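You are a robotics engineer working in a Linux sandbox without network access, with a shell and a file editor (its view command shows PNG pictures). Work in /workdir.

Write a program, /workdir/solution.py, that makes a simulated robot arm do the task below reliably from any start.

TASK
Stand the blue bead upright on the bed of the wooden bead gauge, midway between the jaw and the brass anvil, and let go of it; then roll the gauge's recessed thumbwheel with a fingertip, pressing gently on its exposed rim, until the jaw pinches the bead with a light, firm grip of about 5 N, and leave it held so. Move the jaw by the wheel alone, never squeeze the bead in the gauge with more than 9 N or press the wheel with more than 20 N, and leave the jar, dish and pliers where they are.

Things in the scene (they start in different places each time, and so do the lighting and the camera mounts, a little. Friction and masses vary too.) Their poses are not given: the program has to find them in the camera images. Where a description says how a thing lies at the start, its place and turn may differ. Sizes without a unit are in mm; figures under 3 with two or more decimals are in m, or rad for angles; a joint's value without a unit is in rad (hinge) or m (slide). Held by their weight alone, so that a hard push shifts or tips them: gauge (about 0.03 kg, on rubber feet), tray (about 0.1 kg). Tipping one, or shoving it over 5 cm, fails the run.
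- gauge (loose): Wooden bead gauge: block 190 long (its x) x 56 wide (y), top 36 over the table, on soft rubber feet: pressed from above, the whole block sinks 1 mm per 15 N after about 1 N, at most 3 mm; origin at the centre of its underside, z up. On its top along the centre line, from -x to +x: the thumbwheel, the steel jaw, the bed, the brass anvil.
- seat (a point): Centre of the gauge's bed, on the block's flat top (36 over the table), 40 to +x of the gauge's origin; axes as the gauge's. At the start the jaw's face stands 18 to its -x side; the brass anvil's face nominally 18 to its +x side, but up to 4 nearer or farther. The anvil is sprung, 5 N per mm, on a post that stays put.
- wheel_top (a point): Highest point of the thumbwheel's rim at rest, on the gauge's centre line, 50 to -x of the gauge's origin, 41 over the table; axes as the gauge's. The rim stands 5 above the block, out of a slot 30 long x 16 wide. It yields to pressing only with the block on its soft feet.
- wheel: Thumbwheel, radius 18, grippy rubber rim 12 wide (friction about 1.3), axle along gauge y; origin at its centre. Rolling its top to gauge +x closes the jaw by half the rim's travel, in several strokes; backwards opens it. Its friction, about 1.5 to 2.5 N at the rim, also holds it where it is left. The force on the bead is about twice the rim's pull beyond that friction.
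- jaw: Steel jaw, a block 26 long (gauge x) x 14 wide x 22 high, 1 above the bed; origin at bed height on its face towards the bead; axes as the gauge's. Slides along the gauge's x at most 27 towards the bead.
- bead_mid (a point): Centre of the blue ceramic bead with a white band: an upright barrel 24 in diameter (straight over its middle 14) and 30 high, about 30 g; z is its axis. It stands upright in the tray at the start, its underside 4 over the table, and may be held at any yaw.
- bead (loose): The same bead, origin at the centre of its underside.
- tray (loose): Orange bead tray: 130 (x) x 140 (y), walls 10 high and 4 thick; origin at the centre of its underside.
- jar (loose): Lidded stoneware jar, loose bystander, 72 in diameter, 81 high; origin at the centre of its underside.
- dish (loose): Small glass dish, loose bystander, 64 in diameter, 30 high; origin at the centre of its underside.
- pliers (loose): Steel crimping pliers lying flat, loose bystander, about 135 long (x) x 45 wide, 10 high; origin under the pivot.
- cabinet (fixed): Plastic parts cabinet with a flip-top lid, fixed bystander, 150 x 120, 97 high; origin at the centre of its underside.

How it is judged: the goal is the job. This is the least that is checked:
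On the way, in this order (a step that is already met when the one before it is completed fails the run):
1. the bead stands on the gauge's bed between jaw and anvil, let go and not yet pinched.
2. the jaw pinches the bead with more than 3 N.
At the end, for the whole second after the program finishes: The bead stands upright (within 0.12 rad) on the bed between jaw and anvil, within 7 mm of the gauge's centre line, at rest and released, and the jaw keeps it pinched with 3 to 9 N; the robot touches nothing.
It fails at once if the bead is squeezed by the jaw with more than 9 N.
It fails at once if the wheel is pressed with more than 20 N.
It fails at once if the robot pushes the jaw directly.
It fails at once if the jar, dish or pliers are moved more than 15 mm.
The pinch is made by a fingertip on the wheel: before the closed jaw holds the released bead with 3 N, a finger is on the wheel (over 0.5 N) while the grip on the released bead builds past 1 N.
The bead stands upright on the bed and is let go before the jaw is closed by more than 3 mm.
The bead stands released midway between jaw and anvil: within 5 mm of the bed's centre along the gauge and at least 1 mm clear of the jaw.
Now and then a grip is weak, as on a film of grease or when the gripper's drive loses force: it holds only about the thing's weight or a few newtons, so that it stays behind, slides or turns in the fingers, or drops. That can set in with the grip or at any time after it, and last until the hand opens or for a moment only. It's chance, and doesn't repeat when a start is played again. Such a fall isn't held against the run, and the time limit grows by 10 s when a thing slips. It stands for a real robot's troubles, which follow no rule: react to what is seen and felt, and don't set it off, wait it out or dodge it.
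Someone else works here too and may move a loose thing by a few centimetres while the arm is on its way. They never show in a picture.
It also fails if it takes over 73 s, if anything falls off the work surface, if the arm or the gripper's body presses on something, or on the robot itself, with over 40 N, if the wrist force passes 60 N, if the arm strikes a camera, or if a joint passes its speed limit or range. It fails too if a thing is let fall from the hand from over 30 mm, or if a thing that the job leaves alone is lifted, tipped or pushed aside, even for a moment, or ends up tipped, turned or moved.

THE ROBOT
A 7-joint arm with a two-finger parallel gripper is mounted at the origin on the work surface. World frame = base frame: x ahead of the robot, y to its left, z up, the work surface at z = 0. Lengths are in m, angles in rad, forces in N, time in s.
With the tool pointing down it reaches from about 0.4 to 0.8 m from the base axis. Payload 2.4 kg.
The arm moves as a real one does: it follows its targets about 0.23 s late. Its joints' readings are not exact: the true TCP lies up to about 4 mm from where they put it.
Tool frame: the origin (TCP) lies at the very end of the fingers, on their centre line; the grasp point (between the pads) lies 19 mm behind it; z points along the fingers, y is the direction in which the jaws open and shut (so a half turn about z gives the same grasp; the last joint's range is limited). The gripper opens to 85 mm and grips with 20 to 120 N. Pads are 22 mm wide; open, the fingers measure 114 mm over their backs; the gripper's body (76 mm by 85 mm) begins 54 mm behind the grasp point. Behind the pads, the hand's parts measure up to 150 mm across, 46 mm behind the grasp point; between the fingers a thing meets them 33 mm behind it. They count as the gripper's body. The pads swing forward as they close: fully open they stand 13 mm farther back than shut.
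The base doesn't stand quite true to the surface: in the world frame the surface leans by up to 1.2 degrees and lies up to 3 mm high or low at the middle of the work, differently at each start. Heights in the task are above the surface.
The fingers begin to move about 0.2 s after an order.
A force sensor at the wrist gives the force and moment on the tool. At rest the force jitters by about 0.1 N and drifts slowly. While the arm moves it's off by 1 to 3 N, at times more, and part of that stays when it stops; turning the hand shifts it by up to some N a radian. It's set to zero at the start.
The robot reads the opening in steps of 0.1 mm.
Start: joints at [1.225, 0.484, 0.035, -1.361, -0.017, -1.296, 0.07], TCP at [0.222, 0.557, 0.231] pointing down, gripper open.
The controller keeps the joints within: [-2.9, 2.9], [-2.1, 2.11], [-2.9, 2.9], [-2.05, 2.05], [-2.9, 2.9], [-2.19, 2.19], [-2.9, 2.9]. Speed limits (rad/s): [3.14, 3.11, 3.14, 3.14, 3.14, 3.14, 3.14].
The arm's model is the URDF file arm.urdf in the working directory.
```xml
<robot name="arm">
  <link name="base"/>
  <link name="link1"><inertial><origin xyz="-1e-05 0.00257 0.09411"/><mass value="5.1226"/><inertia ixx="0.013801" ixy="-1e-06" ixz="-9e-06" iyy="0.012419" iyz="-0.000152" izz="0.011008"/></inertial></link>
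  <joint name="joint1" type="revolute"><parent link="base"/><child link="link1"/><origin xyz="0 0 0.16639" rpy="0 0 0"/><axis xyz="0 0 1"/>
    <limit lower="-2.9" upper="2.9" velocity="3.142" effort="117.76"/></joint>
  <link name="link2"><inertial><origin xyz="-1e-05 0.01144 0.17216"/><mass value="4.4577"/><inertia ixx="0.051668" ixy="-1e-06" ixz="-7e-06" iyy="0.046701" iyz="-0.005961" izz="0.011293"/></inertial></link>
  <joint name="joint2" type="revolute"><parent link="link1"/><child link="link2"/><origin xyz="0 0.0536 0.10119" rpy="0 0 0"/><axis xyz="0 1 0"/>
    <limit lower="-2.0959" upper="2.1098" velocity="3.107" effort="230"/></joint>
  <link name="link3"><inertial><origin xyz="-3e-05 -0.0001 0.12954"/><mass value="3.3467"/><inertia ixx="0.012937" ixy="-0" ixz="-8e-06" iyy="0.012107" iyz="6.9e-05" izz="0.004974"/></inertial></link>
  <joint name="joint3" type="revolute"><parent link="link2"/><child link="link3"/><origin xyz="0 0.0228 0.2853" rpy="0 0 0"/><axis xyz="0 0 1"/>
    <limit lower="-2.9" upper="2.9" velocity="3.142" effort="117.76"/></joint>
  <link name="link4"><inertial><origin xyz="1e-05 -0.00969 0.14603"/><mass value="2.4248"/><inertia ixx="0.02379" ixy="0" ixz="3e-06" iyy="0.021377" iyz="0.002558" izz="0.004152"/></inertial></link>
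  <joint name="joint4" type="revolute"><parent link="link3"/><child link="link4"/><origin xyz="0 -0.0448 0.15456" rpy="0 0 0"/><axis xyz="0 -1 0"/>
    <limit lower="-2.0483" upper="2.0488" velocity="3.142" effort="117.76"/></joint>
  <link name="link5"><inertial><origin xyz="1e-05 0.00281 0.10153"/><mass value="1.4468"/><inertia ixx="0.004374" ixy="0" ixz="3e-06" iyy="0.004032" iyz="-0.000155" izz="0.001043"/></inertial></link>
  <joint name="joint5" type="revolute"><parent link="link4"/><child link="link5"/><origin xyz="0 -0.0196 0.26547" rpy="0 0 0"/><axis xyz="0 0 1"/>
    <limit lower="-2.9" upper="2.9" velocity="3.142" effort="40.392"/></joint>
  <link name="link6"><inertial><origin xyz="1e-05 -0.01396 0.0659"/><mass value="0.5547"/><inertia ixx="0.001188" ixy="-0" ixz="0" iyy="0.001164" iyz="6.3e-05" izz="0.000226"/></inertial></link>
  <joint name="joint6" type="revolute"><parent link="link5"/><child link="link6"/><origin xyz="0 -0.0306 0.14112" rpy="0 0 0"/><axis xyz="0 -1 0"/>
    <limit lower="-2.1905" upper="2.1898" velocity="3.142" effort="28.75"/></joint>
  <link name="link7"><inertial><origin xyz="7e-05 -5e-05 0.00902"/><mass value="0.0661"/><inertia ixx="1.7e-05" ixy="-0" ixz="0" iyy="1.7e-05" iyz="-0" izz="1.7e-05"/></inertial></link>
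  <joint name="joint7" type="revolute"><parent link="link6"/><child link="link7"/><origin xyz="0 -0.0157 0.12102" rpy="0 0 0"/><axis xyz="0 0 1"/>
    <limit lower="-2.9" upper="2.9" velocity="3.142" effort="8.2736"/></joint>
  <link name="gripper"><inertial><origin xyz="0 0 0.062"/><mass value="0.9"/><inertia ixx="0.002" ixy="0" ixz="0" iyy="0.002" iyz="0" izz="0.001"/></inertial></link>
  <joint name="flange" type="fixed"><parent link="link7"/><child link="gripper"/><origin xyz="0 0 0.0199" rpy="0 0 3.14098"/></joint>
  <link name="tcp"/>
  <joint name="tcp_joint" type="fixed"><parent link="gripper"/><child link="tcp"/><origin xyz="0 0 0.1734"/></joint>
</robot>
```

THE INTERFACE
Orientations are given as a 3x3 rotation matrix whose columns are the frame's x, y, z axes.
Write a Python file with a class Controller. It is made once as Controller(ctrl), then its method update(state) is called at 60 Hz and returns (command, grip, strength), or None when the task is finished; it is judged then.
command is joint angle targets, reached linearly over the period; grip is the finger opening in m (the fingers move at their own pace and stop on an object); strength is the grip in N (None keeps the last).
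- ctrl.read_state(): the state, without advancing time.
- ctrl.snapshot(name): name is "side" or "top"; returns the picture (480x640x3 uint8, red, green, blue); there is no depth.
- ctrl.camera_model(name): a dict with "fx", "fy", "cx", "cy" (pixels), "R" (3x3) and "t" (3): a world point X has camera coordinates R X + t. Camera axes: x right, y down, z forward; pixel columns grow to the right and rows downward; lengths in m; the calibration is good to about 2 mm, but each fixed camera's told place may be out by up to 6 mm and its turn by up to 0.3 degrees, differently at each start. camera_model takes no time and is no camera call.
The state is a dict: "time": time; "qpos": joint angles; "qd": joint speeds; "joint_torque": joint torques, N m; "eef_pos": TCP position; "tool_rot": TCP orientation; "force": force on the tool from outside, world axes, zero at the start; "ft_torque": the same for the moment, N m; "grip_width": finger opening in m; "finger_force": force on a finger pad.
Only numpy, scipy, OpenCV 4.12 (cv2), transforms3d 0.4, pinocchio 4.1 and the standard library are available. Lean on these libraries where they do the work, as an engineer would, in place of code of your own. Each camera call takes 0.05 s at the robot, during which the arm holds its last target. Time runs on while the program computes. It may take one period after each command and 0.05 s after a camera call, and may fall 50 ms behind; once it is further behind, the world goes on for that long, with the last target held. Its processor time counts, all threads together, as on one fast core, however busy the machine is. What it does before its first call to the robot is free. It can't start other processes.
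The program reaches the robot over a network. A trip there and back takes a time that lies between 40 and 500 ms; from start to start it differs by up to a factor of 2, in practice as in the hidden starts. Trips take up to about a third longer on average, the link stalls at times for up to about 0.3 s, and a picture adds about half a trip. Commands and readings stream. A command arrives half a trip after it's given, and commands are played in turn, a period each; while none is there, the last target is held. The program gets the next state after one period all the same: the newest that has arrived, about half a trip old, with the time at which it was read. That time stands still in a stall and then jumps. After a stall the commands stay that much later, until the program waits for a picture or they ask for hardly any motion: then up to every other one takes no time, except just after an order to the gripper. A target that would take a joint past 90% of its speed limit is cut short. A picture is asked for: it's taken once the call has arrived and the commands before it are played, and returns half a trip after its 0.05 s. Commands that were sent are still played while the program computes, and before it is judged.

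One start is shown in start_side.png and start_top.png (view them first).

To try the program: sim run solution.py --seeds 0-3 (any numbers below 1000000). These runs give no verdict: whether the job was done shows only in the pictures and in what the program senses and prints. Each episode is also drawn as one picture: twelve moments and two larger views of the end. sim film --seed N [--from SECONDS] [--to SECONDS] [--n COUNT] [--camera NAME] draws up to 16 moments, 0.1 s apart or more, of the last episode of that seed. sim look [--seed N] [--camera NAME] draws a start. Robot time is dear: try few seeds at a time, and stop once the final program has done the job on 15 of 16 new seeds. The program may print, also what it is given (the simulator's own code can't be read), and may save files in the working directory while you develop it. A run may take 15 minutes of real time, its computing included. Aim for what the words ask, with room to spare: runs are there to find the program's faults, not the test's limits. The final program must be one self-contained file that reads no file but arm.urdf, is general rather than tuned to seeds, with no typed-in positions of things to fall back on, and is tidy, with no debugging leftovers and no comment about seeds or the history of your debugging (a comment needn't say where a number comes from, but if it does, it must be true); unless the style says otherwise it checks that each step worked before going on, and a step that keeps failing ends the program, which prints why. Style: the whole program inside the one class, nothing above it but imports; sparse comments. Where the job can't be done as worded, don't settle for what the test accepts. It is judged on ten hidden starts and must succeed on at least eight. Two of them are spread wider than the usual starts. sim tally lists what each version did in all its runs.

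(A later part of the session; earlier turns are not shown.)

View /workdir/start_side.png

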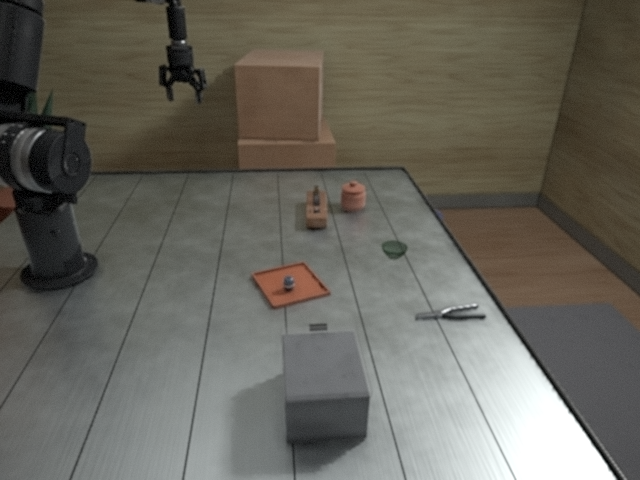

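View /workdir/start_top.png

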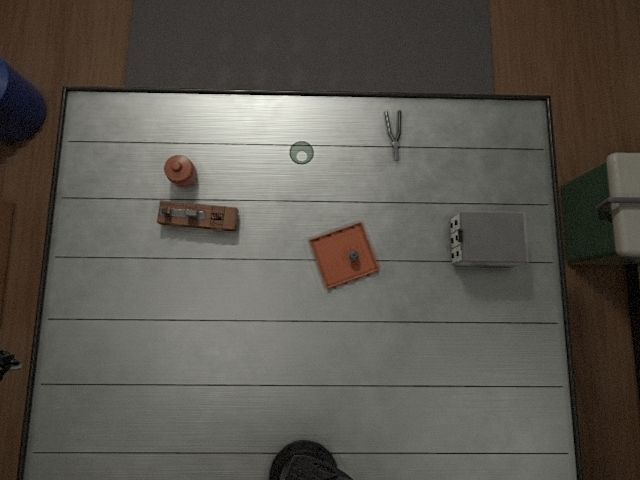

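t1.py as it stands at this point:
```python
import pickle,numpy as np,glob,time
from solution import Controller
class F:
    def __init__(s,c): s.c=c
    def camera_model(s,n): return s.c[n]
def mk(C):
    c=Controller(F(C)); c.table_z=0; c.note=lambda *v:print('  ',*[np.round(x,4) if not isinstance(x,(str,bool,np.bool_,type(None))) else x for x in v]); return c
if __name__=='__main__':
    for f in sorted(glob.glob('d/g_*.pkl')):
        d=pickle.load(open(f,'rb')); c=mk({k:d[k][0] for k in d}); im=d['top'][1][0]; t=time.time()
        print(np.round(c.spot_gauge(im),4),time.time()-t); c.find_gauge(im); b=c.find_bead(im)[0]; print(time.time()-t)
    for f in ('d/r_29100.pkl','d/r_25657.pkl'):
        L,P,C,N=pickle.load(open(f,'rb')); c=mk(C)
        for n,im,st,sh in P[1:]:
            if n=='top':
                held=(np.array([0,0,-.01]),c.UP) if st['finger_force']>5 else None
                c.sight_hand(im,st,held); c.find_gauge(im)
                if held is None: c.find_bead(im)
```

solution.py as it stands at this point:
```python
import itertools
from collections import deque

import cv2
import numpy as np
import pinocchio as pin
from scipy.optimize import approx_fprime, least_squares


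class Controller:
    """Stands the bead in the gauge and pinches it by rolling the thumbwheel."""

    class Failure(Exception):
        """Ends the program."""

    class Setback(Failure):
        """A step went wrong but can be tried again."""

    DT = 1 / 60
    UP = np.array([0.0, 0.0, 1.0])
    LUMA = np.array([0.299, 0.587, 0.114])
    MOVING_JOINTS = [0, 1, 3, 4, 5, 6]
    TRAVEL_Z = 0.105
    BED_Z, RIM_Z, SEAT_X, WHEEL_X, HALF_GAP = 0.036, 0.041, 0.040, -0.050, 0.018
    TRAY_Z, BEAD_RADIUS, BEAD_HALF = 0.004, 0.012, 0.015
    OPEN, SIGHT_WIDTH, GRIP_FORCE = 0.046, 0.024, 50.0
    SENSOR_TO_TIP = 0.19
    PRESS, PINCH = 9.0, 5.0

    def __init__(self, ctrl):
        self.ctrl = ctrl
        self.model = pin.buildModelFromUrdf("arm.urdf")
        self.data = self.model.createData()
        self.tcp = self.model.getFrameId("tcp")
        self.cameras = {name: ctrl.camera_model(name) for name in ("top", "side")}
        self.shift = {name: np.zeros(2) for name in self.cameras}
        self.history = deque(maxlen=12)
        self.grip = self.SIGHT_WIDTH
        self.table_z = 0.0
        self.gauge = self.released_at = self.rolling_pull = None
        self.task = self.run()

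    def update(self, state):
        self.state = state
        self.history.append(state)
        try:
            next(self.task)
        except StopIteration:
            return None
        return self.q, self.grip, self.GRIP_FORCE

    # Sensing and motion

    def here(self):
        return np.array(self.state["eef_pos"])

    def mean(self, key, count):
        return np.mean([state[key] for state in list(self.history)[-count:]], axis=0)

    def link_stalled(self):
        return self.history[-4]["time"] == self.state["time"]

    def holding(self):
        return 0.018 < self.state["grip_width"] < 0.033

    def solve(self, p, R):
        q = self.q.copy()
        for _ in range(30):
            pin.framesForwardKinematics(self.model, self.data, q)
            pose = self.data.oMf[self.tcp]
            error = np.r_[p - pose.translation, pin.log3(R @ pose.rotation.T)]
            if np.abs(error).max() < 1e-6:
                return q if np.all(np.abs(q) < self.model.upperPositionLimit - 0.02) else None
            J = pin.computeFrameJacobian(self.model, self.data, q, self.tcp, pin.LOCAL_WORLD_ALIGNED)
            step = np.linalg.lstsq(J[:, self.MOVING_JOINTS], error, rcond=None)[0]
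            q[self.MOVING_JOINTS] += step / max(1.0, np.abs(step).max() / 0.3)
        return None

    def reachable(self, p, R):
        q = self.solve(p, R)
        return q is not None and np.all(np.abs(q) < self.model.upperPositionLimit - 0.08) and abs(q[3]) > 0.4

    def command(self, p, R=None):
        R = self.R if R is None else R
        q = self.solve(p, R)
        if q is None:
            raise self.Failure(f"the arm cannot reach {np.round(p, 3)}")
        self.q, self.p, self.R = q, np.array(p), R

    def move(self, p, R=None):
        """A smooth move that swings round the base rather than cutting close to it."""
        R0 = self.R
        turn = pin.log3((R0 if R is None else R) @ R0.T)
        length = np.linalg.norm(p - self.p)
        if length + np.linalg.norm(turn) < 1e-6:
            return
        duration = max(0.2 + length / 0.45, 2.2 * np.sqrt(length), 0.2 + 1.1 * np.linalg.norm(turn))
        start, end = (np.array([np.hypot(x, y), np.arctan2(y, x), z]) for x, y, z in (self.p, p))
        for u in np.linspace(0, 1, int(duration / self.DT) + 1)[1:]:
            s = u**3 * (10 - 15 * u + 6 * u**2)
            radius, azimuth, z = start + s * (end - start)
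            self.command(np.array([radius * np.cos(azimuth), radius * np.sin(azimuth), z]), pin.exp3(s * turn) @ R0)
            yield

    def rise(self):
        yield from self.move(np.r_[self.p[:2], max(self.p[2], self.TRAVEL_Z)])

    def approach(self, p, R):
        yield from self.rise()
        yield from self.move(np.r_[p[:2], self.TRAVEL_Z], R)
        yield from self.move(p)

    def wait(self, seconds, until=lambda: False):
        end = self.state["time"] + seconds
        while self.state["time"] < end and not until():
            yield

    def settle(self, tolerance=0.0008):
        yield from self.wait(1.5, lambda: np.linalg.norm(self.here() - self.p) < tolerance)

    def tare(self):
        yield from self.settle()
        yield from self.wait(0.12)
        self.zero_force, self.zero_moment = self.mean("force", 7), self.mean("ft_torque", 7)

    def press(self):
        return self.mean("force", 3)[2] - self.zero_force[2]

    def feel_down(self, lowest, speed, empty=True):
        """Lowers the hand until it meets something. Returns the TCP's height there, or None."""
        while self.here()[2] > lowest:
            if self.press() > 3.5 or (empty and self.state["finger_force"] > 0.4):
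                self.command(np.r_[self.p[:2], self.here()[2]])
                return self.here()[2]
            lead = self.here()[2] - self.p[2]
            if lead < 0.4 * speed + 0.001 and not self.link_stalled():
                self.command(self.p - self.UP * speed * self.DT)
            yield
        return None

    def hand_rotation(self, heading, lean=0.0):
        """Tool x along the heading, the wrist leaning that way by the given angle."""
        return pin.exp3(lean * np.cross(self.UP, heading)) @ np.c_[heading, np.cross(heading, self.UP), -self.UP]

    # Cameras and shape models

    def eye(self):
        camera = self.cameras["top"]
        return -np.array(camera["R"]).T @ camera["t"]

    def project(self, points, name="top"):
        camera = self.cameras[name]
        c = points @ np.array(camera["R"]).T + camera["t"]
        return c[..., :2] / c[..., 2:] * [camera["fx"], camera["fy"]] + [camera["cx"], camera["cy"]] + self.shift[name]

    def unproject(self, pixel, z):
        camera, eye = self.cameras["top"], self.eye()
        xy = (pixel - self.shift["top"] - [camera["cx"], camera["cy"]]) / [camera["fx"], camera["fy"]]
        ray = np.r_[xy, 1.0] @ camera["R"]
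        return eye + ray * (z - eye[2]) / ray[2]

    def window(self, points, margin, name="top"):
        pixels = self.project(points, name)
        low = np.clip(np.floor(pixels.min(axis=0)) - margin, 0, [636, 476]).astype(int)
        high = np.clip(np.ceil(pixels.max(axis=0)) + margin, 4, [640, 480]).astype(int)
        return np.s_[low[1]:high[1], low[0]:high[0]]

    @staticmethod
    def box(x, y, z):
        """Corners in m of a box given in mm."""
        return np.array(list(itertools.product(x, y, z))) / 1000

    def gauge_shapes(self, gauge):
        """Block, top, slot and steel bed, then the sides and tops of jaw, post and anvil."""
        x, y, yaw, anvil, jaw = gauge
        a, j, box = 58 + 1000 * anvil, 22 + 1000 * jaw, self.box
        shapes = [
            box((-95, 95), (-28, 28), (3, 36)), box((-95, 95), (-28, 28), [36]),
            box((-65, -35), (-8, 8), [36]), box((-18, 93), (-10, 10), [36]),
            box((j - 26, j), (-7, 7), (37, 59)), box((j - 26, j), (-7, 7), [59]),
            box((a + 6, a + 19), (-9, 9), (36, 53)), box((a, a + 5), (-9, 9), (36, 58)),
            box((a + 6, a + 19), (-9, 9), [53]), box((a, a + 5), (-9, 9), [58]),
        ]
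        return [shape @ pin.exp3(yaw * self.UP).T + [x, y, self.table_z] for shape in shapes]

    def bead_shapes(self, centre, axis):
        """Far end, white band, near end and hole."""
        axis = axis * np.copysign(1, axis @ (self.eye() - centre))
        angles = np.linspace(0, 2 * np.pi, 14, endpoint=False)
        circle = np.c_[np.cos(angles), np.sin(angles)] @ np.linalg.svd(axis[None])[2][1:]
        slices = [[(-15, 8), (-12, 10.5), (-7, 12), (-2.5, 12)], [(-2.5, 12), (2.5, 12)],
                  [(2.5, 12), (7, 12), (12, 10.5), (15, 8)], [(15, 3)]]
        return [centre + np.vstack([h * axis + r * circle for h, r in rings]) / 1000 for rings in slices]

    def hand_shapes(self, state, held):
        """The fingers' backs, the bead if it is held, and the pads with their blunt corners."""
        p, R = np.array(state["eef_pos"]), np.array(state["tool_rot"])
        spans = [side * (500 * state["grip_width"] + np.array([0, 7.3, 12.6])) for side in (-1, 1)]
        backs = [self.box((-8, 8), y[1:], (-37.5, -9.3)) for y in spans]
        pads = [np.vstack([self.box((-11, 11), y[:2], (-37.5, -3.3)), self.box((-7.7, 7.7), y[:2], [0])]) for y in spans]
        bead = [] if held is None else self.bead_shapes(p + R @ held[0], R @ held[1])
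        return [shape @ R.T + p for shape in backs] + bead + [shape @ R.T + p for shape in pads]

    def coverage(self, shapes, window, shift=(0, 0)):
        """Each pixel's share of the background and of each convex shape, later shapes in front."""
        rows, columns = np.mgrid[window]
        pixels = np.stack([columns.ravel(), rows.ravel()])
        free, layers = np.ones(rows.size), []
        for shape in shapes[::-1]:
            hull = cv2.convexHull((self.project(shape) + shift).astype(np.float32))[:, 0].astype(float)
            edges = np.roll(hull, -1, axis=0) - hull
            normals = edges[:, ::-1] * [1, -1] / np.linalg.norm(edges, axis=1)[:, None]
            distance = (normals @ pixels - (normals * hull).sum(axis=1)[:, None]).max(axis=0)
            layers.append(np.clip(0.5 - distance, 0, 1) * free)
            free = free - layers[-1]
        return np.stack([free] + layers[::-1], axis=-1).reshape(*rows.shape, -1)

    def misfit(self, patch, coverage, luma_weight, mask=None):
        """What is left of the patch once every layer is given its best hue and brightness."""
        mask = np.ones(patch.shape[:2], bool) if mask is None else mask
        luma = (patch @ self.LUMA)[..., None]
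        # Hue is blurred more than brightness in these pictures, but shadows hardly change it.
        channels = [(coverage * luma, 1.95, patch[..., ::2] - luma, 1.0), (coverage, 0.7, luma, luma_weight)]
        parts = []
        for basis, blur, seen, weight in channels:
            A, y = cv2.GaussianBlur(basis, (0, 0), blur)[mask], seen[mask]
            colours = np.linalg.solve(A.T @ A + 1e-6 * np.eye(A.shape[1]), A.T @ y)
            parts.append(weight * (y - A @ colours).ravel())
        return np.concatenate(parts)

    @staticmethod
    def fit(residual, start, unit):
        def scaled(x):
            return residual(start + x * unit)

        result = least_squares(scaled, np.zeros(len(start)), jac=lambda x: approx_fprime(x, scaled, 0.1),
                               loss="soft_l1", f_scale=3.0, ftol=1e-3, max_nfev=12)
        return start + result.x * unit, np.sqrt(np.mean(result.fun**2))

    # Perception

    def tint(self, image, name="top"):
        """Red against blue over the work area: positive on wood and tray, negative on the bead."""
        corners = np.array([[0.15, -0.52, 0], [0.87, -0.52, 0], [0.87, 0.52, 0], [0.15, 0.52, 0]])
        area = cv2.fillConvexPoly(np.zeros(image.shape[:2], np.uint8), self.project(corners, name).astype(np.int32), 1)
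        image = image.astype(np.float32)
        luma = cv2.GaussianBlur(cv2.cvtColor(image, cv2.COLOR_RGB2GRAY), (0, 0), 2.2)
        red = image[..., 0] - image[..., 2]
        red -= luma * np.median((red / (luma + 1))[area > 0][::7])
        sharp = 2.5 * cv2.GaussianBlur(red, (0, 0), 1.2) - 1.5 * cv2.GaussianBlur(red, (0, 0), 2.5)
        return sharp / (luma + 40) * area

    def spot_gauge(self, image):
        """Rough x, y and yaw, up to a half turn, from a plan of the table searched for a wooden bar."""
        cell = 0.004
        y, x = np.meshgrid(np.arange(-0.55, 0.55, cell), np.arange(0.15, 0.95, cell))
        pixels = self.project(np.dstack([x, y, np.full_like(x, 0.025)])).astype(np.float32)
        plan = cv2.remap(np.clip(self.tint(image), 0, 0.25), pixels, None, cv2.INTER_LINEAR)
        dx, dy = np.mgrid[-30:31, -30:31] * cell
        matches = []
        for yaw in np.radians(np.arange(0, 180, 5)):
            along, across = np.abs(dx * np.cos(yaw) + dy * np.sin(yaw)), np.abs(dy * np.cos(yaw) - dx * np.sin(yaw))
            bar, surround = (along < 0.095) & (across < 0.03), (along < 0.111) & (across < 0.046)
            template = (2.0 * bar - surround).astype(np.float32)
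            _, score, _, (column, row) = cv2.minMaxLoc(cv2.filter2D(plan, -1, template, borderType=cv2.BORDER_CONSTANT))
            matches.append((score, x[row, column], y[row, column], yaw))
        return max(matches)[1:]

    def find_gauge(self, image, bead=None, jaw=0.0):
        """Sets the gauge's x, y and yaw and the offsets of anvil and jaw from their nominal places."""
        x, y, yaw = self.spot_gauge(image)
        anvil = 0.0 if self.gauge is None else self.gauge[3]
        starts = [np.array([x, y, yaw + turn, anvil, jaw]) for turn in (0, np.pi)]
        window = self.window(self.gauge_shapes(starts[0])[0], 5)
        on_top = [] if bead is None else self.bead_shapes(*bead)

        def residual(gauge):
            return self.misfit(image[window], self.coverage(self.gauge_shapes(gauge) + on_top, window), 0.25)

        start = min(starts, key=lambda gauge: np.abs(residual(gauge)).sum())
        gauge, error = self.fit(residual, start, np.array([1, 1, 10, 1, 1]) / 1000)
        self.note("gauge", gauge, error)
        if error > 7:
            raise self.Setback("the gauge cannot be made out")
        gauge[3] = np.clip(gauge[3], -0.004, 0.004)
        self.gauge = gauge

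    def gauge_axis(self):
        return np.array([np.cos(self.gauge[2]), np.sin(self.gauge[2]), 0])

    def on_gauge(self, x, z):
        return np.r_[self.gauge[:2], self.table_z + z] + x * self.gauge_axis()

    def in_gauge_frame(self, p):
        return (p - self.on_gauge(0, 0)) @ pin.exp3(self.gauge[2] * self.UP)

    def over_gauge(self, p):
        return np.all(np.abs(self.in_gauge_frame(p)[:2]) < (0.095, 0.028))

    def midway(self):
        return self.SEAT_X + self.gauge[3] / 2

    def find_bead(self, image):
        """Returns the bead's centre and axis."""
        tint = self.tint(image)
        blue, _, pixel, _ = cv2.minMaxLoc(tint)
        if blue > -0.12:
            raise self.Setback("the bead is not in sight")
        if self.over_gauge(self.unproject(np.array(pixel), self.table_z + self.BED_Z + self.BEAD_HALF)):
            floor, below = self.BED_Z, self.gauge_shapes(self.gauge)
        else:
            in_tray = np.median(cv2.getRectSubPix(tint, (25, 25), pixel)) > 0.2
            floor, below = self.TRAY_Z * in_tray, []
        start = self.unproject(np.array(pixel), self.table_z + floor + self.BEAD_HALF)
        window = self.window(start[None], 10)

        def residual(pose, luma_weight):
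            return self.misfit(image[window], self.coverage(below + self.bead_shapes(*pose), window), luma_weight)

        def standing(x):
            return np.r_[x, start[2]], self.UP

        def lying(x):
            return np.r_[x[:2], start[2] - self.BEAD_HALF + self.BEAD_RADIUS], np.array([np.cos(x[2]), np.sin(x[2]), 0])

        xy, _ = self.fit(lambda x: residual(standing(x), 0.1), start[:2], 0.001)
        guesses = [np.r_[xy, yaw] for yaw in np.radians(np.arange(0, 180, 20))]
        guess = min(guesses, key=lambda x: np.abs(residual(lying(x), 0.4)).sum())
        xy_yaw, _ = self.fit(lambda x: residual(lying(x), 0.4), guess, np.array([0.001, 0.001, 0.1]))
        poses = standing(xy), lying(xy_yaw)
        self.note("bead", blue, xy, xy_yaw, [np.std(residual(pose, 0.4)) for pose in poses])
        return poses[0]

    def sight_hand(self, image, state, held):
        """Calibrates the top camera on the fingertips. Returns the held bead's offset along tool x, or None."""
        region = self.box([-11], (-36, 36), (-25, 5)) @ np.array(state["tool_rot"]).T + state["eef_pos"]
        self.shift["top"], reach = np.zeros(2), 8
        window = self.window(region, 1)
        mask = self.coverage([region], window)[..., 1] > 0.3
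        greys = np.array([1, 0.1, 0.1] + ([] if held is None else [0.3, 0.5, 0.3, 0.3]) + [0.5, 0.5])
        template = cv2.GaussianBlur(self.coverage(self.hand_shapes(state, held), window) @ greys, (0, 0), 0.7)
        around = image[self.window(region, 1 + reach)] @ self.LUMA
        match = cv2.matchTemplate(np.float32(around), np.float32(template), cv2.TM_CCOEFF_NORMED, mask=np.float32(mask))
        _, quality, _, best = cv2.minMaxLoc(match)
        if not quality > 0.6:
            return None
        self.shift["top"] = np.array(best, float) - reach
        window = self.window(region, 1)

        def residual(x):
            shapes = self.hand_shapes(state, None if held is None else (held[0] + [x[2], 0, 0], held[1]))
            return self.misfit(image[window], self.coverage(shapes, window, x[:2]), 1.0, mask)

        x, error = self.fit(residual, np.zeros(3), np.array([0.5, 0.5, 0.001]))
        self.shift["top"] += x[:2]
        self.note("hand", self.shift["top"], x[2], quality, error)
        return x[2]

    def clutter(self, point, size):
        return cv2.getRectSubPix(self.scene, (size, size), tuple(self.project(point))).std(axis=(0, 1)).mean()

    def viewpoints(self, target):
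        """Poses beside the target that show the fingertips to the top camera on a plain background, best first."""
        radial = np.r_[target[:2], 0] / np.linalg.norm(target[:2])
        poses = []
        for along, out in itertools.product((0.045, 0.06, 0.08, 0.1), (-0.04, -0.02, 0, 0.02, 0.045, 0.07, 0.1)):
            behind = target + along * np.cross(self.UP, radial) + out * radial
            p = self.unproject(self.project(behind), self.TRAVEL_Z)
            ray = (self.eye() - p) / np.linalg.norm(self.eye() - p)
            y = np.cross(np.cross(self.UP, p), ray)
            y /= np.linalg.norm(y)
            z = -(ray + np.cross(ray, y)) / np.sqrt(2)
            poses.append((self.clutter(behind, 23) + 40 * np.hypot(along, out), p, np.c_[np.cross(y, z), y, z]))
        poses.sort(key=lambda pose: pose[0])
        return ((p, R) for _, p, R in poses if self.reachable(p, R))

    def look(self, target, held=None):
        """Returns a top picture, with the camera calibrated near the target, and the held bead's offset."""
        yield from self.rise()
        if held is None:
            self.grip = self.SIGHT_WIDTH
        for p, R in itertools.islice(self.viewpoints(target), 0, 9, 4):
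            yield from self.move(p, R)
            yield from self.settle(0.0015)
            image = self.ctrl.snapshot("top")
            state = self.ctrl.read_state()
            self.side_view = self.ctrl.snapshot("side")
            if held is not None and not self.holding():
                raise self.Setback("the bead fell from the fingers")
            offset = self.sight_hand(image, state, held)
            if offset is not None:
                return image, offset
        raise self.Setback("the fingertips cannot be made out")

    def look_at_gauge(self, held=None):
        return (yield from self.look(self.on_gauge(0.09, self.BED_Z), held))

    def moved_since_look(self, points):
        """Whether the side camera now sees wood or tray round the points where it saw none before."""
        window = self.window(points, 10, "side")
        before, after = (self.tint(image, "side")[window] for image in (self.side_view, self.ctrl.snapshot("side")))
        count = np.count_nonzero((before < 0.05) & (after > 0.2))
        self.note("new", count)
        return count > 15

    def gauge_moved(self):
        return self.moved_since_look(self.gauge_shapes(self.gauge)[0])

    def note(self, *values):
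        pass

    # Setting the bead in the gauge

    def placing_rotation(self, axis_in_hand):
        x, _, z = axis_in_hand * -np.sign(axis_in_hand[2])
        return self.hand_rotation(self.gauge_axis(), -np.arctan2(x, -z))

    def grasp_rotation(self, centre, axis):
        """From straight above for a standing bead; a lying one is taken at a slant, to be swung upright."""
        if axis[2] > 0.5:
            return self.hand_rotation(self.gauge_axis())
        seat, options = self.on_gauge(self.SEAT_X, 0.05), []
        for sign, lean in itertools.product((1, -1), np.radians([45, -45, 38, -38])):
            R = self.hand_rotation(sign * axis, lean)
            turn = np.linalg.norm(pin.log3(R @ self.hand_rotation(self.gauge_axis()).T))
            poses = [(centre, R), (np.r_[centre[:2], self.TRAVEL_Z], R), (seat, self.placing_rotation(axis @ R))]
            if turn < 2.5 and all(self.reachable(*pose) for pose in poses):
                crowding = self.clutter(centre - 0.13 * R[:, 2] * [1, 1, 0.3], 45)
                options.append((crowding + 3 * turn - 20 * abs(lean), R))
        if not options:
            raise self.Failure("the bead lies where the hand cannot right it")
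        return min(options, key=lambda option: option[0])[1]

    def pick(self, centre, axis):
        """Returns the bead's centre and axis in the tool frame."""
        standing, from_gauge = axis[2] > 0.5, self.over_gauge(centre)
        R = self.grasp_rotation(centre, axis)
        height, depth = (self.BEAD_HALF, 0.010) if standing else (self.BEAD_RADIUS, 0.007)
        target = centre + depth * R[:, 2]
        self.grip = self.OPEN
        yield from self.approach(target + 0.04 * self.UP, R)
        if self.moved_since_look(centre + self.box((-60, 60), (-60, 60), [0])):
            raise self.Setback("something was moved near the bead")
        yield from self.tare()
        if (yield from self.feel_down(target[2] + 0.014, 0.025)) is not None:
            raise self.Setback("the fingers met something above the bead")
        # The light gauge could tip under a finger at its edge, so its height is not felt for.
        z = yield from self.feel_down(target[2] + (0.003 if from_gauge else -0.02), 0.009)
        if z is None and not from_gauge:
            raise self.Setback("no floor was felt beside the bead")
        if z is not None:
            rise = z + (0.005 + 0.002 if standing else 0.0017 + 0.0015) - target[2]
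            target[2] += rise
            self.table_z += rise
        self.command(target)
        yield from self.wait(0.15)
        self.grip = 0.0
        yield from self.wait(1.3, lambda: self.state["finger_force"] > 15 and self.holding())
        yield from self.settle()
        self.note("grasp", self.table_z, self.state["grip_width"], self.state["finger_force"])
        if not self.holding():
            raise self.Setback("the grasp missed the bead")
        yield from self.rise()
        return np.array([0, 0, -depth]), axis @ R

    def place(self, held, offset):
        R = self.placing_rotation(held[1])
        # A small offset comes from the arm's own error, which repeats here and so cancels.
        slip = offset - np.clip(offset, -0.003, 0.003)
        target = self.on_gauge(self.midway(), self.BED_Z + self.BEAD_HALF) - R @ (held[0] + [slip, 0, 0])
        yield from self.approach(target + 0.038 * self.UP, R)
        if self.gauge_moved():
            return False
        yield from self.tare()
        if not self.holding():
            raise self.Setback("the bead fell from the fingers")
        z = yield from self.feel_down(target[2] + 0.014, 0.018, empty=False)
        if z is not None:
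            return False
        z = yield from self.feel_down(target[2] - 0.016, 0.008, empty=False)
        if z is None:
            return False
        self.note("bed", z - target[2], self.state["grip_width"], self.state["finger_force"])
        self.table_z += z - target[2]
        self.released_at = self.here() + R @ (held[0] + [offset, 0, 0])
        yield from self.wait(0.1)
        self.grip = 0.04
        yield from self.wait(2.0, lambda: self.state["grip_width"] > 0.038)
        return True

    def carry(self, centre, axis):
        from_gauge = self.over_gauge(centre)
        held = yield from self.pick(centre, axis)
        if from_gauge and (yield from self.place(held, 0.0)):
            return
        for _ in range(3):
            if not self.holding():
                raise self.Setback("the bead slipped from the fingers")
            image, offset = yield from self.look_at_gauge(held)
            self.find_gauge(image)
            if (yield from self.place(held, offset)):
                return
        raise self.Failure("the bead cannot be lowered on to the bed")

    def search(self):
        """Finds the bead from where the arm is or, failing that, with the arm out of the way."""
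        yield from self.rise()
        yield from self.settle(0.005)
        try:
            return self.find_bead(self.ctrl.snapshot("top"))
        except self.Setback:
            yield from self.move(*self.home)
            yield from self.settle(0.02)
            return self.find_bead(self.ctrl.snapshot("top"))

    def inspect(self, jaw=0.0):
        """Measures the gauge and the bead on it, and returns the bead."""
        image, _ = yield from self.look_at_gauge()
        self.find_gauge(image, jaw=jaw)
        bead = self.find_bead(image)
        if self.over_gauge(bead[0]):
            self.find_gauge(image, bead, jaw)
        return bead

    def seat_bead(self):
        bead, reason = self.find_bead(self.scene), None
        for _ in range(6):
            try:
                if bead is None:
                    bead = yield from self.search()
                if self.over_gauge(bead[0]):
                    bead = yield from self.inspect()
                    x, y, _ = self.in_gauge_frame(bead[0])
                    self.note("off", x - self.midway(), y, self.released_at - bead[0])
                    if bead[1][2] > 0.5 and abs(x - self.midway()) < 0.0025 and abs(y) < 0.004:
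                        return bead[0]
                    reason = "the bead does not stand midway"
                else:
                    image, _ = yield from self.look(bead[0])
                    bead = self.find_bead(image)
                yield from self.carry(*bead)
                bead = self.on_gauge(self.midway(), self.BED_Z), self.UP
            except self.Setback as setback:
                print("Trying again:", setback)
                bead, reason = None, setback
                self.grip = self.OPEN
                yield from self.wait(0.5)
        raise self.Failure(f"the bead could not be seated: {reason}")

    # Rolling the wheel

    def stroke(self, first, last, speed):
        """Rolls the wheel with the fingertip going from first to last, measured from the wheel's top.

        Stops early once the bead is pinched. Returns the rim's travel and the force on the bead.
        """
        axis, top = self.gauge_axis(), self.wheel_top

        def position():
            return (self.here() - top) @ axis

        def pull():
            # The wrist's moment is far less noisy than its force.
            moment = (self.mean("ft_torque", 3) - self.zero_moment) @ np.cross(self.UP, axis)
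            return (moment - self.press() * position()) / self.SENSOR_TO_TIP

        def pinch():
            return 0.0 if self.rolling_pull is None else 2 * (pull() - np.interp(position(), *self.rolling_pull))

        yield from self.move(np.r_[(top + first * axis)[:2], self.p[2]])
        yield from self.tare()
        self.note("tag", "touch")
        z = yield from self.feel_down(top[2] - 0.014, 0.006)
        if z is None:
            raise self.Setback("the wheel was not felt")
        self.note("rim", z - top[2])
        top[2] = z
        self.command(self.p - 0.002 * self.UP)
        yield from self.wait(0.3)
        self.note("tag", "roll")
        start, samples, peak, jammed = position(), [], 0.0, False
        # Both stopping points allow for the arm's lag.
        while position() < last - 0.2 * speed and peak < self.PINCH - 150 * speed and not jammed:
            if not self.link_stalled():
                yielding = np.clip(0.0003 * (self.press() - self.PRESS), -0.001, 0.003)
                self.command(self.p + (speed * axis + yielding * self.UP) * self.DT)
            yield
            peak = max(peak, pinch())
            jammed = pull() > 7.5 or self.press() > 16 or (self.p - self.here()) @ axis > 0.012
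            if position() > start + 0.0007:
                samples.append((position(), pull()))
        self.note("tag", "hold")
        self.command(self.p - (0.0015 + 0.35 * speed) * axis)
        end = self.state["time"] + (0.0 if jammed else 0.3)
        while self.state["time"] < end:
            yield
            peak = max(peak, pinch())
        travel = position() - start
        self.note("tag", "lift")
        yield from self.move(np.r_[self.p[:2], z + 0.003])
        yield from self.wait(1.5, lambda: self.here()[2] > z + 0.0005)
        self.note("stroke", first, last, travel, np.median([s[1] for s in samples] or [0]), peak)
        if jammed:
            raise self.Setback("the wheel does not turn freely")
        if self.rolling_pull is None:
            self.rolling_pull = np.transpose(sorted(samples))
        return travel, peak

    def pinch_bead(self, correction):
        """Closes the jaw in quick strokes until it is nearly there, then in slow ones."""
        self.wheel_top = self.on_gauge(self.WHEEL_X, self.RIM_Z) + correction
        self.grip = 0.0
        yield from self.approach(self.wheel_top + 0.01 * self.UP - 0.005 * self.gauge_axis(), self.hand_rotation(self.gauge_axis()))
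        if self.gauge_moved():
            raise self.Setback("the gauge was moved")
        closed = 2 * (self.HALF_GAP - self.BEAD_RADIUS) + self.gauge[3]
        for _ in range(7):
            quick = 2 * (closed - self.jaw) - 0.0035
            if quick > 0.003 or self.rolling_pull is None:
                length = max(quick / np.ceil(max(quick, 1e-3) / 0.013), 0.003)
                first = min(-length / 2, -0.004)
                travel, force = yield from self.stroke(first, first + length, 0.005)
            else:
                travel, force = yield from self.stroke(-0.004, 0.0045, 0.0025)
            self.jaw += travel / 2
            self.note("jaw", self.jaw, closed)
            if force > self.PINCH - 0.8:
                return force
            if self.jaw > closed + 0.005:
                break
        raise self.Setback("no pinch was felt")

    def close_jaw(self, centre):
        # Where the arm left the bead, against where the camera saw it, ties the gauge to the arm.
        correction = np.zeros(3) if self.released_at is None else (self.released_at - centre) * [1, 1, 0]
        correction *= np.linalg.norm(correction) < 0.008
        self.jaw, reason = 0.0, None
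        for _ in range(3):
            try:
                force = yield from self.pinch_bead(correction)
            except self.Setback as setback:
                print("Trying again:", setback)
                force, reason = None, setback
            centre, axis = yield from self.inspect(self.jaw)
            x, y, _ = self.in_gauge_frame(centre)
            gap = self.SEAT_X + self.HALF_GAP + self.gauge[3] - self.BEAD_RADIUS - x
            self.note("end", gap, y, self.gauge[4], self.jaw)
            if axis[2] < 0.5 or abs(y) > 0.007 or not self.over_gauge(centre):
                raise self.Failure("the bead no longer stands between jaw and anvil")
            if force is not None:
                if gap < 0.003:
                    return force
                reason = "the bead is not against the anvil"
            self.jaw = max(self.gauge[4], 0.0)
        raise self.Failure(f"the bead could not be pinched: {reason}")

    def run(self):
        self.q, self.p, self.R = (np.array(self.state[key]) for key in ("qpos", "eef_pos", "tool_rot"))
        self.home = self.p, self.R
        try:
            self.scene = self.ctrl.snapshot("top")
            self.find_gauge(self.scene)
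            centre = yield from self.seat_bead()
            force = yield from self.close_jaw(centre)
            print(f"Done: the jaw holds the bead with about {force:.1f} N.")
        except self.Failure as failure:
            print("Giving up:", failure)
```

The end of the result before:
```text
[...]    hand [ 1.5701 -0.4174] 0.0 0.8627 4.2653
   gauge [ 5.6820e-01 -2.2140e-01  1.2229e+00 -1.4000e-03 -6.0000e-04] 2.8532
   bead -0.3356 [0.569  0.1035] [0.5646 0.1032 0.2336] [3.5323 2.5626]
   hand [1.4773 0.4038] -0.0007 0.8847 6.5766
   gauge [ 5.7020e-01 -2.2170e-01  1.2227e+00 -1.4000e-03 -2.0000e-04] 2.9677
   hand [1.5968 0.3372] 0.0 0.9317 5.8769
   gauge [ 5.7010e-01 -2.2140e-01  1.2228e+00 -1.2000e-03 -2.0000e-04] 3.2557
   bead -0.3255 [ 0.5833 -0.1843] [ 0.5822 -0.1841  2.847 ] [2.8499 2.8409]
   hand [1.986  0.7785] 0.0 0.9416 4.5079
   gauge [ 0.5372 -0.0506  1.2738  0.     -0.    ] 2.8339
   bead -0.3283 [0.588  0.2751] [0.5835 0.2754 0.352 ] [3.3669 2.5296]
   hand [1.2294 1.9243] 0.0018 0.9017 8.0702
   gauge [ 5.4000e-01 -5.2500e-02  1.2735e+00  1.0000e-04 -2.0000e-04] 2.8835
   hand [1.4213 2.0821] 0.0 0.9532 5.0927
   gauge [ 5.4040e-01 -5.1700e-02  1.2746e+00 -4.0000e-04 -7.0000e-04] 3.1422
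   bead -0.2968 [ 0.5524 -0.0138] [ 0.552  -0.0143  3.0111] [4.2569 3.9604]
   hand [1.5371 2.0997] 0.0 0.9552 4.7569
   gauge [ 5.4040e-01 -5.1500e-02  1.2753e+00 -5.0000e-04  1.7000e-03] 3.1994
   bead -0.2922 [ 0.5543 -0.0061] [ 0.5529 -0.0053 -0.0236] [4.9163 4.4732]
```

```bash
cd /workdir; uptime; cat > t2.py <<'E'
from t1 import *; import cProfile,pstats,cv2
cv2.setNumThreads(1)
d=pickle.load(open(sorted(glob.glob('d/g_*.pkl'))[0],'rb')); c=mk({k:d[k][0] for k in d}); im=d['top'][1][0]
c.find_gauge(im)
pr=cProfile.Profile(time.process_time); pr.enable(); c.find_gauge(im); c.find_bead(im); pr.disable(); pstats.Stats(pr).sort_stats('cumtime').print_stats(16)
E
OMP_NUM_THREADS=1 OPENBLAS_NUM_THREADS=1 python3 t2.py | cut -c1-150
```

```text
 07:06:42 up 31 min,  0 users,  load average: 0.35, 0.23, 0.23
   gauge [4.5930e-01 2.0750e-01 1.6297e+00 9.0000e-04 1.0000e-03] 2.3843
   gauge [4.5930e-01 2.0760e-01 1.6297e+00 7.0000e-04 9.0000e-04] 2.3839
   bead -0.3257 [ 0.6088 -0.2432] [ 0.6049 -0.2441  2.9855] [3.3792 2.2477]
         63032 function calls (63020 primitive calls) in 1.047 seconds

   Ordered by: cumulative time
   List reduced from 333 to 16 due to restriction <16>

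   ncalls  tottime  percall  cumtime  percall filename:lineno(function)
        1    0.000    0.000    0.881    0.881 /workdir/solution.py:269(find_gauge)
        1    0.007    0.007    0.648    0.648 /workdir/solution.py:253(spot_gauge)
       36    0.618    0.017    0.618    0.017 {filter2D}
        3    0.000    0.000    0.356    0.119 /workdir/solution.py:231(fit)
      103    0.001    0.000    0.316    0.003 /workdir/solution.py:233(scaled)
       19    0.000    0.000    0.272    0.014 /workdir/solution.py:236(<lambda>)
```

```bash
cd /workdir; python3 - <<'E'
s=open('solution.py').read()
a=s.index('    def spot_gauge'); b=s.index('    def find_gauge')
s=s[:a]+'''    def spot_gauge(self, image):
        """Rough x, y and yaw, up to a half turn, from a plan of the table searched for a wooden bar."""
        cell, size = 0.004, 281
        y, x = np.meshgrid(-0.56 + cell * np.arange(size), cell * np.arange(size))
        pixels = self.project(np.dstack([x, y, np.full_like(x, 0.025)])).astype(np.float32)
        plan = cv2.remap(np.clip(self.tint(image), 0, 0.25), pixels, None, cv2.INTER_LINEAR)
        matches = []
        for degrees in range(0, 180, 5):
            turn = cv2.getRotationMatrix2D((size // 2, size // 2), -degrees, 1)
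            turned = cv2.warpAffine(plan, turn, (size, size))
            bar, surround = (cv2.boxFilter(turned, -1, box, normalize=False) for box in ((15, 47), (23, 55)))
            _, score, _, best = cv2.minMaxLoc(2 * bar - surround)
            column, row = cv2.invertAffineTransform(turn) @ [*best, 1]
            matches.append((score, cell * row, -0.56 + cell * column, np.radians(degrees)))
        return max(matches)[1:]

'''+s[b:]
s=s.replace('''        self.ctrl = ctrl
''','''        cv2.setNumThreads(1)
        self.ctrl = ctrl
''')
open('solution.py','w').write(s)
E
OMP_NUM_THREADS=1 python3 t1.py | head -12;  cat solution.py wrap.txt > dev.py; sim run dev.py --seeds 1-3,5 | tee /tmp/o; python3 a7.py $(grep -o 'd/r_.*pkl' /tmp/o | uniq)
```

View /tmp/p.png

```text
[0.4615 0.2082 1.6581] 0.10438680648803711
   gauge [4.5930e-01 2.0770e-01 1.6295e+00 8.0000e-04 9.0000e-04] 2.3935
   bead -0.3257 [ 0.6088 -0.2432] [ 0.6049 -0.2441  2.9855] [3.3792 2.2477]
0.7010836601257324
[ 0.5702 -0.2293  1.2217] 0.10794734954833984
   gauge [ 5.6930e-01 -2.2530e-01  1.2238e+00 -1.4000e-03 -2.0000e-04] 2.735
   bead -0.3419 [0.5699 0.0995] [0.5662 0.0987 0.3643] [3.0951 2.4256]
0.6347880363464355
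[0.5941 0.1869 1.9199] 0.05274820327758789
   gauge [ 5.9340e-01  1.8650e-01  1.8841e+00  1.4000e-03 -8.0000e-04] 2.0994
   bead -0.3521 [ 0.5362 -0.1941] [ 0.5343 -0.1898  2.0909] [4.1216 3.3888]
0.4797351360321045
seed 1: ran (51.25 s, 1.65 s of it while the program computed)
  peaks (forces smoothed over 0.04 s; joint_speed as a share of its limit): {'wrist_N': 12.61, 'joint_speed': 0.79}
  printed:
    0.0 gauge [ 5.9350e-01  1.8650e-01  1.8845e+00  1.3000e-03 -7.0000e-04] 2.0973
    0.0 bead -0.345 [ 0.5363 -0.1941] [ 0.5343 -0.1897  2.1343] [4.0657 3.3707]
    2.9 hand [-0.973   2.5857] 0.0 0.7935 5.557
    2.9 bead -0.3491 [ 0.5423 -0.1974] [ 0.5403 -0.193   2.1333] [4.3531 3.6849]
    5.0 new 0
    9.6 grasp 0.0008 0.022 48.9003
    12.4 hand [-0.0345  1.2802] -0.0007 0.7662 7.6289
    12.4 gauge [ 5.9630e-01  1.8620e-01  1.8846e+00  1.2000e-03 -6.0000e-04] 2.186
    14.1 new 0
    17.9 bed 0.0006 0.0218 52.1686
    20.2 hand [-0.2313  1.3421] 0.0 0.8473 5.0194
    20.2 gauge [ 5.9630e-01  1.8570e-01  1.8826e+00 -2.0000e-04 -1.6000e-03] 2.4223
    20.2 bead -0.2457 [0.5848 0.2222] [0.5844 0.2233 0.2745] [2.9582 2.9889]
    20.2 gauge [ 5.9620e-01  1.8560e-01  1.8844e+00 -3.0000e-04 -2.0000e-03] 2.2274
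    20.2 off -0.0015 -0.0004 [-0.0007  0.0021 -0.    ]
    22.5 new 0
    25.6 rim -0.002
    29.6 stroke -0.005 0.005 0.0103 3.2026 0.0
    29.6 jaw 0.0051 0.0117
    31.1 rim 0.0
    34.7 stroke -0.0048 0.0048 0.0094 3.1264 0.0519
    34.7 jaw 0.0099 0.0117
    36.2 rim 0.0
    42.0 stroke -0.004 0.0045 0.0084 3.1603 0.0242
    42.0 jaw 0.0141 0.0117
    43.6 rim 0.0
    47.3 stroke -0.004 0.0045 0.0025 4.7418 5.005
    47.3 jaw 0.0153 0.0117
    49.1 hand [-0.0681  1.2805] 0.0 0.8333 5.2921
    49.1 gauge [ 5.9630e-01  1.8600e-01  1.8831e+00 -1.4000e-03  1.4800e-02] 2.4261
    49.1 bead -0.2559 [0.5813 0.2309] [0.5801 0.2308 0.4661] [2.7207 2.7824]
    49.1 gauge [5.9620e-01 1.8590e-01 1.8848e+00 1.8000e-03 1.3900e-02] 2.2143
    49.1 end 0.0003 0.0003 0.0139 0.0153
    Done: the jaw holds the bead with about 5.0 N.
    d/r_11968.pkl
seed 2: ran (52.84 s, 1.82 s of it while the program computed)
  peaks (forces smoothed over 0.04 s; joint_speed as a share of its limit): {'wrist_N': 12.87, 'joint_speed': 0.54}; upsets: ['gauge was moved 19 mm at 10.9 s']
  printed:
    0.0 gauge [ 6.117e-01 -1.416e-01  1.276e+00  2.400e-03 -4.000e-04] 3.3203
    0.0 bead -0.3514 [0.4758 0.2704] [0.4716 0.2717 0.221 ] [2.7605 2.1596]
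    2.4 hand [ 1.0345 -1.8064] 0.0 0.7606 6.0926
    2.4 bead -0.3513 [0.471  0.2721] [0.4667 0.2733 0.2282] [2.8861 2.1903]
    4.6 new 0
    8.9 grasp 0.0026 0.022 48.9162
    11.3 hand [ 1.1667 -0.4931] 0.0011 0.8177 9.5135
    11.3 gauge [ 6.2590e-01 -1.4770e-01  1.2774e+00  2.5000e-03 -3.0000e-04] 3.7384
    13.1 new 0
    17.7 bed -0.0053 0.022 49.2931
    20.7 hand [ 1.447  -0.7649] 0.0 0.9141 8.0822
    20.7 gauge [0.4836 0.2244 3.2193 0.0142 0.0133] 7.8125
    Trying again: the gauge cannot be made out
    21.2 bead -0.2999 [ 0.6385 -0.1083] [ 0.6391 -0.1081  1.3893] [4.4144 4.4254]
    22.1 hand [ 1.4979 -0.5344] 0.0 0.884 8.1171
    22.1 gauge [ 0.6271 -0.1472  1.2789  0.0027 -0.    ] 4.0587
    22.1 bead -0.3064 [ 0.639  -0.1079] [ 0.6358 -0.1082 -0.0021] [4.4143 3.8353]
    22.1 gauge [ 6.2690e-01 -1.4730e-01  1.2805e+00  2.9000e-03 -1.0000e-04] 3.8007
    22.1 off -0.0003 -0.0003 [-0.0008  0.0007  0.    ]
    24.4 new 0
    27.3 rim 0.0001
    30.9 stroke -0.0044 0.0044 0.0088 2.9378 0.0
    30.9 jaw 0.0044 0.0149
    32.5 rim 0.0
    36.1 stroke -0.0044 0.0044 0.0086 2.8924 0.0271
    36.1 jaw 0.0087 0.0149
    37.8 rim -0.0006
    41.3 stroke -0.0044 0.0044 0.0084 2.9834 0.2409
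    41.3 jaw 0.013 0.0149
    42.8 rim 0.0006
    48.8 stroke -0.004 0.0045 0.008 2.9676 5.0182
    48.8 jaw 0.0169 0.0149
    50.7 hand [ 1.4131 -0.4957] 0.0 0.8271 11.4771
    50.7 gauge [ 0.6273 -0.1476  1.2781 -0.0088  0.0168] 4.05
    50.7 bead -0.3317 [ 0.6406 -0.0992] [ 0.6377 -0.0987  0.0409] [4.736  4.4667]
    50.7 gauge [ 0.6271 -0.1475  1.2809  0.0032  0.016 ] 3.9314
    50.7 end -0.001 0.0009 0.016 0.0169
    Done: the jaw holds the bead with about 5.0 N.
    d/r_55571.pkl
seed 3: ran (48.68 s, 1.53 s of it while the program computed)
  peaks (forces smoothed over 0.04 s; joint_speed as a share of its limit): {'wrist_N': 12.26, 'joint_speed': 0.71}; upsets: ['gauge was moved 25 mm at 1.6 s']
  printed:
    0.0 gauge [4.5940e-01 2.0760e-01 1.6305e+00 9.0000e-04 1.0000e-03] 2.3891
    0.0 bead -0.3224 [ 0.6089 -0.2431] [ 0.6048 -0.2441  2.9932] [3.4132 2.2069]
    3.0 hand [2.8982 0.7241] 0.0 0.9399 6.2025
    3.0 bead -0.33 [ 0.6107 -0.2361] [ 0.6066 -0.2369  2.9812] [3.788  2.5148]
    5.1 new 0
    10.2 grasp -0.0032 0.0221 48.9014
    15.6 hand [ 3.1662 -0.4487] -0.0001 0.6571 8.8528
    15.6 gauge [4.4590e-01 2.3730e-01 1.6283e+00 1.4000e-03 6.0000e-04] 2.3887
    17.5 new 0
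    21.4 bed -0.0011 0.0221 49.403
    23.9 hand [ 3.0851 -0.3148] 0.0 0.8975 3.9065
    23.9 gauge [ 4.4620e-01  2.3830e-01  1.6291e+00 -7.0000e-04 -1.7000e-03] 2.7422
    23.9 bead -0.2835 [0.4429 0.2793] [ 0.4416  0.2801 -0.0204] [3.1662 2.9268]
    23.9 gauge [4.4610e-01 2.3760e-01 1.6302e+00 1.0000e-03 2.0000e-04] 2.6115
    23.9 off 0.0014 0.0007 [ 0.0006 -0.0013 -0.    ]
    26.2 new 0
    28.8 rim 0.0008
    32.8 stroke -0.0056 0.0056 0.0111 2.8957 0.0
    32.8 jaw 0.0056 0.013
    34.3 rim -0.0
    38.4 stroke -0.0057 0.0057 0.0115 2.9281 0.2591
    38.4 jaw 0.0113 0.013
    39.9 rim -0.0001
    44.7 stroke -0.004 0.0045 0.0055 3.2809 4.9902
    44.7 jaw 0.0141 0.013
    46.6 hand [ 3.1817 -0.3566] 0.0 0.8867 4.0625
    46.6 gauge [ 4.462e-01  2.381e-01  1.628e+00 -1.200e-03  1.360e-02] 2.78
    46.6 bead -0.2616 [0.4431 0.2868] [0.4407 0.2885 2.8829] [3.1456 2.7592]
    46.6 gauge [4.4610e-01 2.3800e-01 1.6308e+00 8.0000e-04 1.4300e-02] 2.6562
    46.6 end -0.0021 0.0001 0.0143 0.0141
    Done: the jaw holds the bead with about 5.0 N.
    d/r_48259.pkl
seed 5: ran (47.63 s, 1.23 s of it while the program computed)
  peaks (forces smoothed over 0.04 s; joint_speed as a share of its limit): {'wrist_N': 12.68, 'joint_speed': 0.6}
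  printed:
    0.0 gauge [ 4.8970e-01  7.7900e-02  1.4142e+00  2.3000e-03 -9.0000e-04] 2.1421
    0.0 bead -0.3222 [ 0.6193 -0.2559] [ 0.6155 -0.2545  2.6684] [4.1354 3.2654]
    2.9 hand [1.3281 1.5766] 0.0 0.7393 9.3265
    2.9 bead -0.3251 [ 0.6235 -0.2529] [ 0.6195 -0.2507  2.5705] [4.8304 3.6008]
    5.0 new 0
    10.7 grasp -0.0052 0.0221 49.3379
    13.5 hand [ 2.0868 -0.1691] -0.0001 0.6716 8.702
    13.5 gauge [ 4.9030e-01  8.3600e-02  1.4161e+00  2.9000e-03 -7.0000e-04] 2.6495
    15.4 new 0
    18.6 bed 0.0051 0.0221 49.7928
    21.1 hand [ 2.1045 -0.0752] 0.0 0.8761 6.63
    21.1 gauge [ 0.4899  0.0835  1.4157  0.0018 -0.0015] 2.7743
    21.1 bead -0.2948 [0.4963 0.1253] [0.4966 0.1261 2.8052] [3.2607 3.0615]
    21.1 gauge [ 4.8970e-01  8.3200e-02  1.4178e+00  1.8000e-03 -9.0000e-04] 2.634
    21.1 off 0.0017 -0.0002 [ 0.0004 -0.0009  0.    ]
    23.3 new 0
    26.0 rim 0.0007
    30.4 stroke -0.006 0.006 0.0124 2.8683 0.0
    30.4 jaw 0.0062 0.0138
    31.9 rim 0.0
    36.0 stroke -0.0058 0.0058 0.0118 3.0555 0.6046
    36.0 jaw 0.0121 0.0138
    37.8 rim -0.0
    43.6 stroke -0.004 0.0045 0.0084 3.0267 4.3611
    43.6 jaw 0.0163 0.0138
    45.5 hand [ 2.2779 -0.0564] 0.0 0.8842 6.9015
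    45.5 gauge [ 0.4899  0.0836  1.4153 -0.0021  0.0157] 2.7659
    45.5 bead -0.2855 [0.4975 0.1349] [0.4976 0.1352 0.367 ] [3.7259 3.668 ]
    45.5 gauge [ 0.4898  0.0836  1.4178 -0.0018  0.016 ] 2.6888
    45.5 end -0.0078 0.0001 0.016 0.0163
    Done: the jaw holds the bead with about 4.4 N.
    d/r_61422.pkl
seed 1 drawn, picture: /workdir/pics/film_16_1.png
seed 2 drawn, picture: /workdir/pics/film_16_2.png
seed 3 drawn, picture: /workdir/pics/film_16_3.png
seed 5 drawn, picture: /workdir/pics/film_16_5.png
4 run
```

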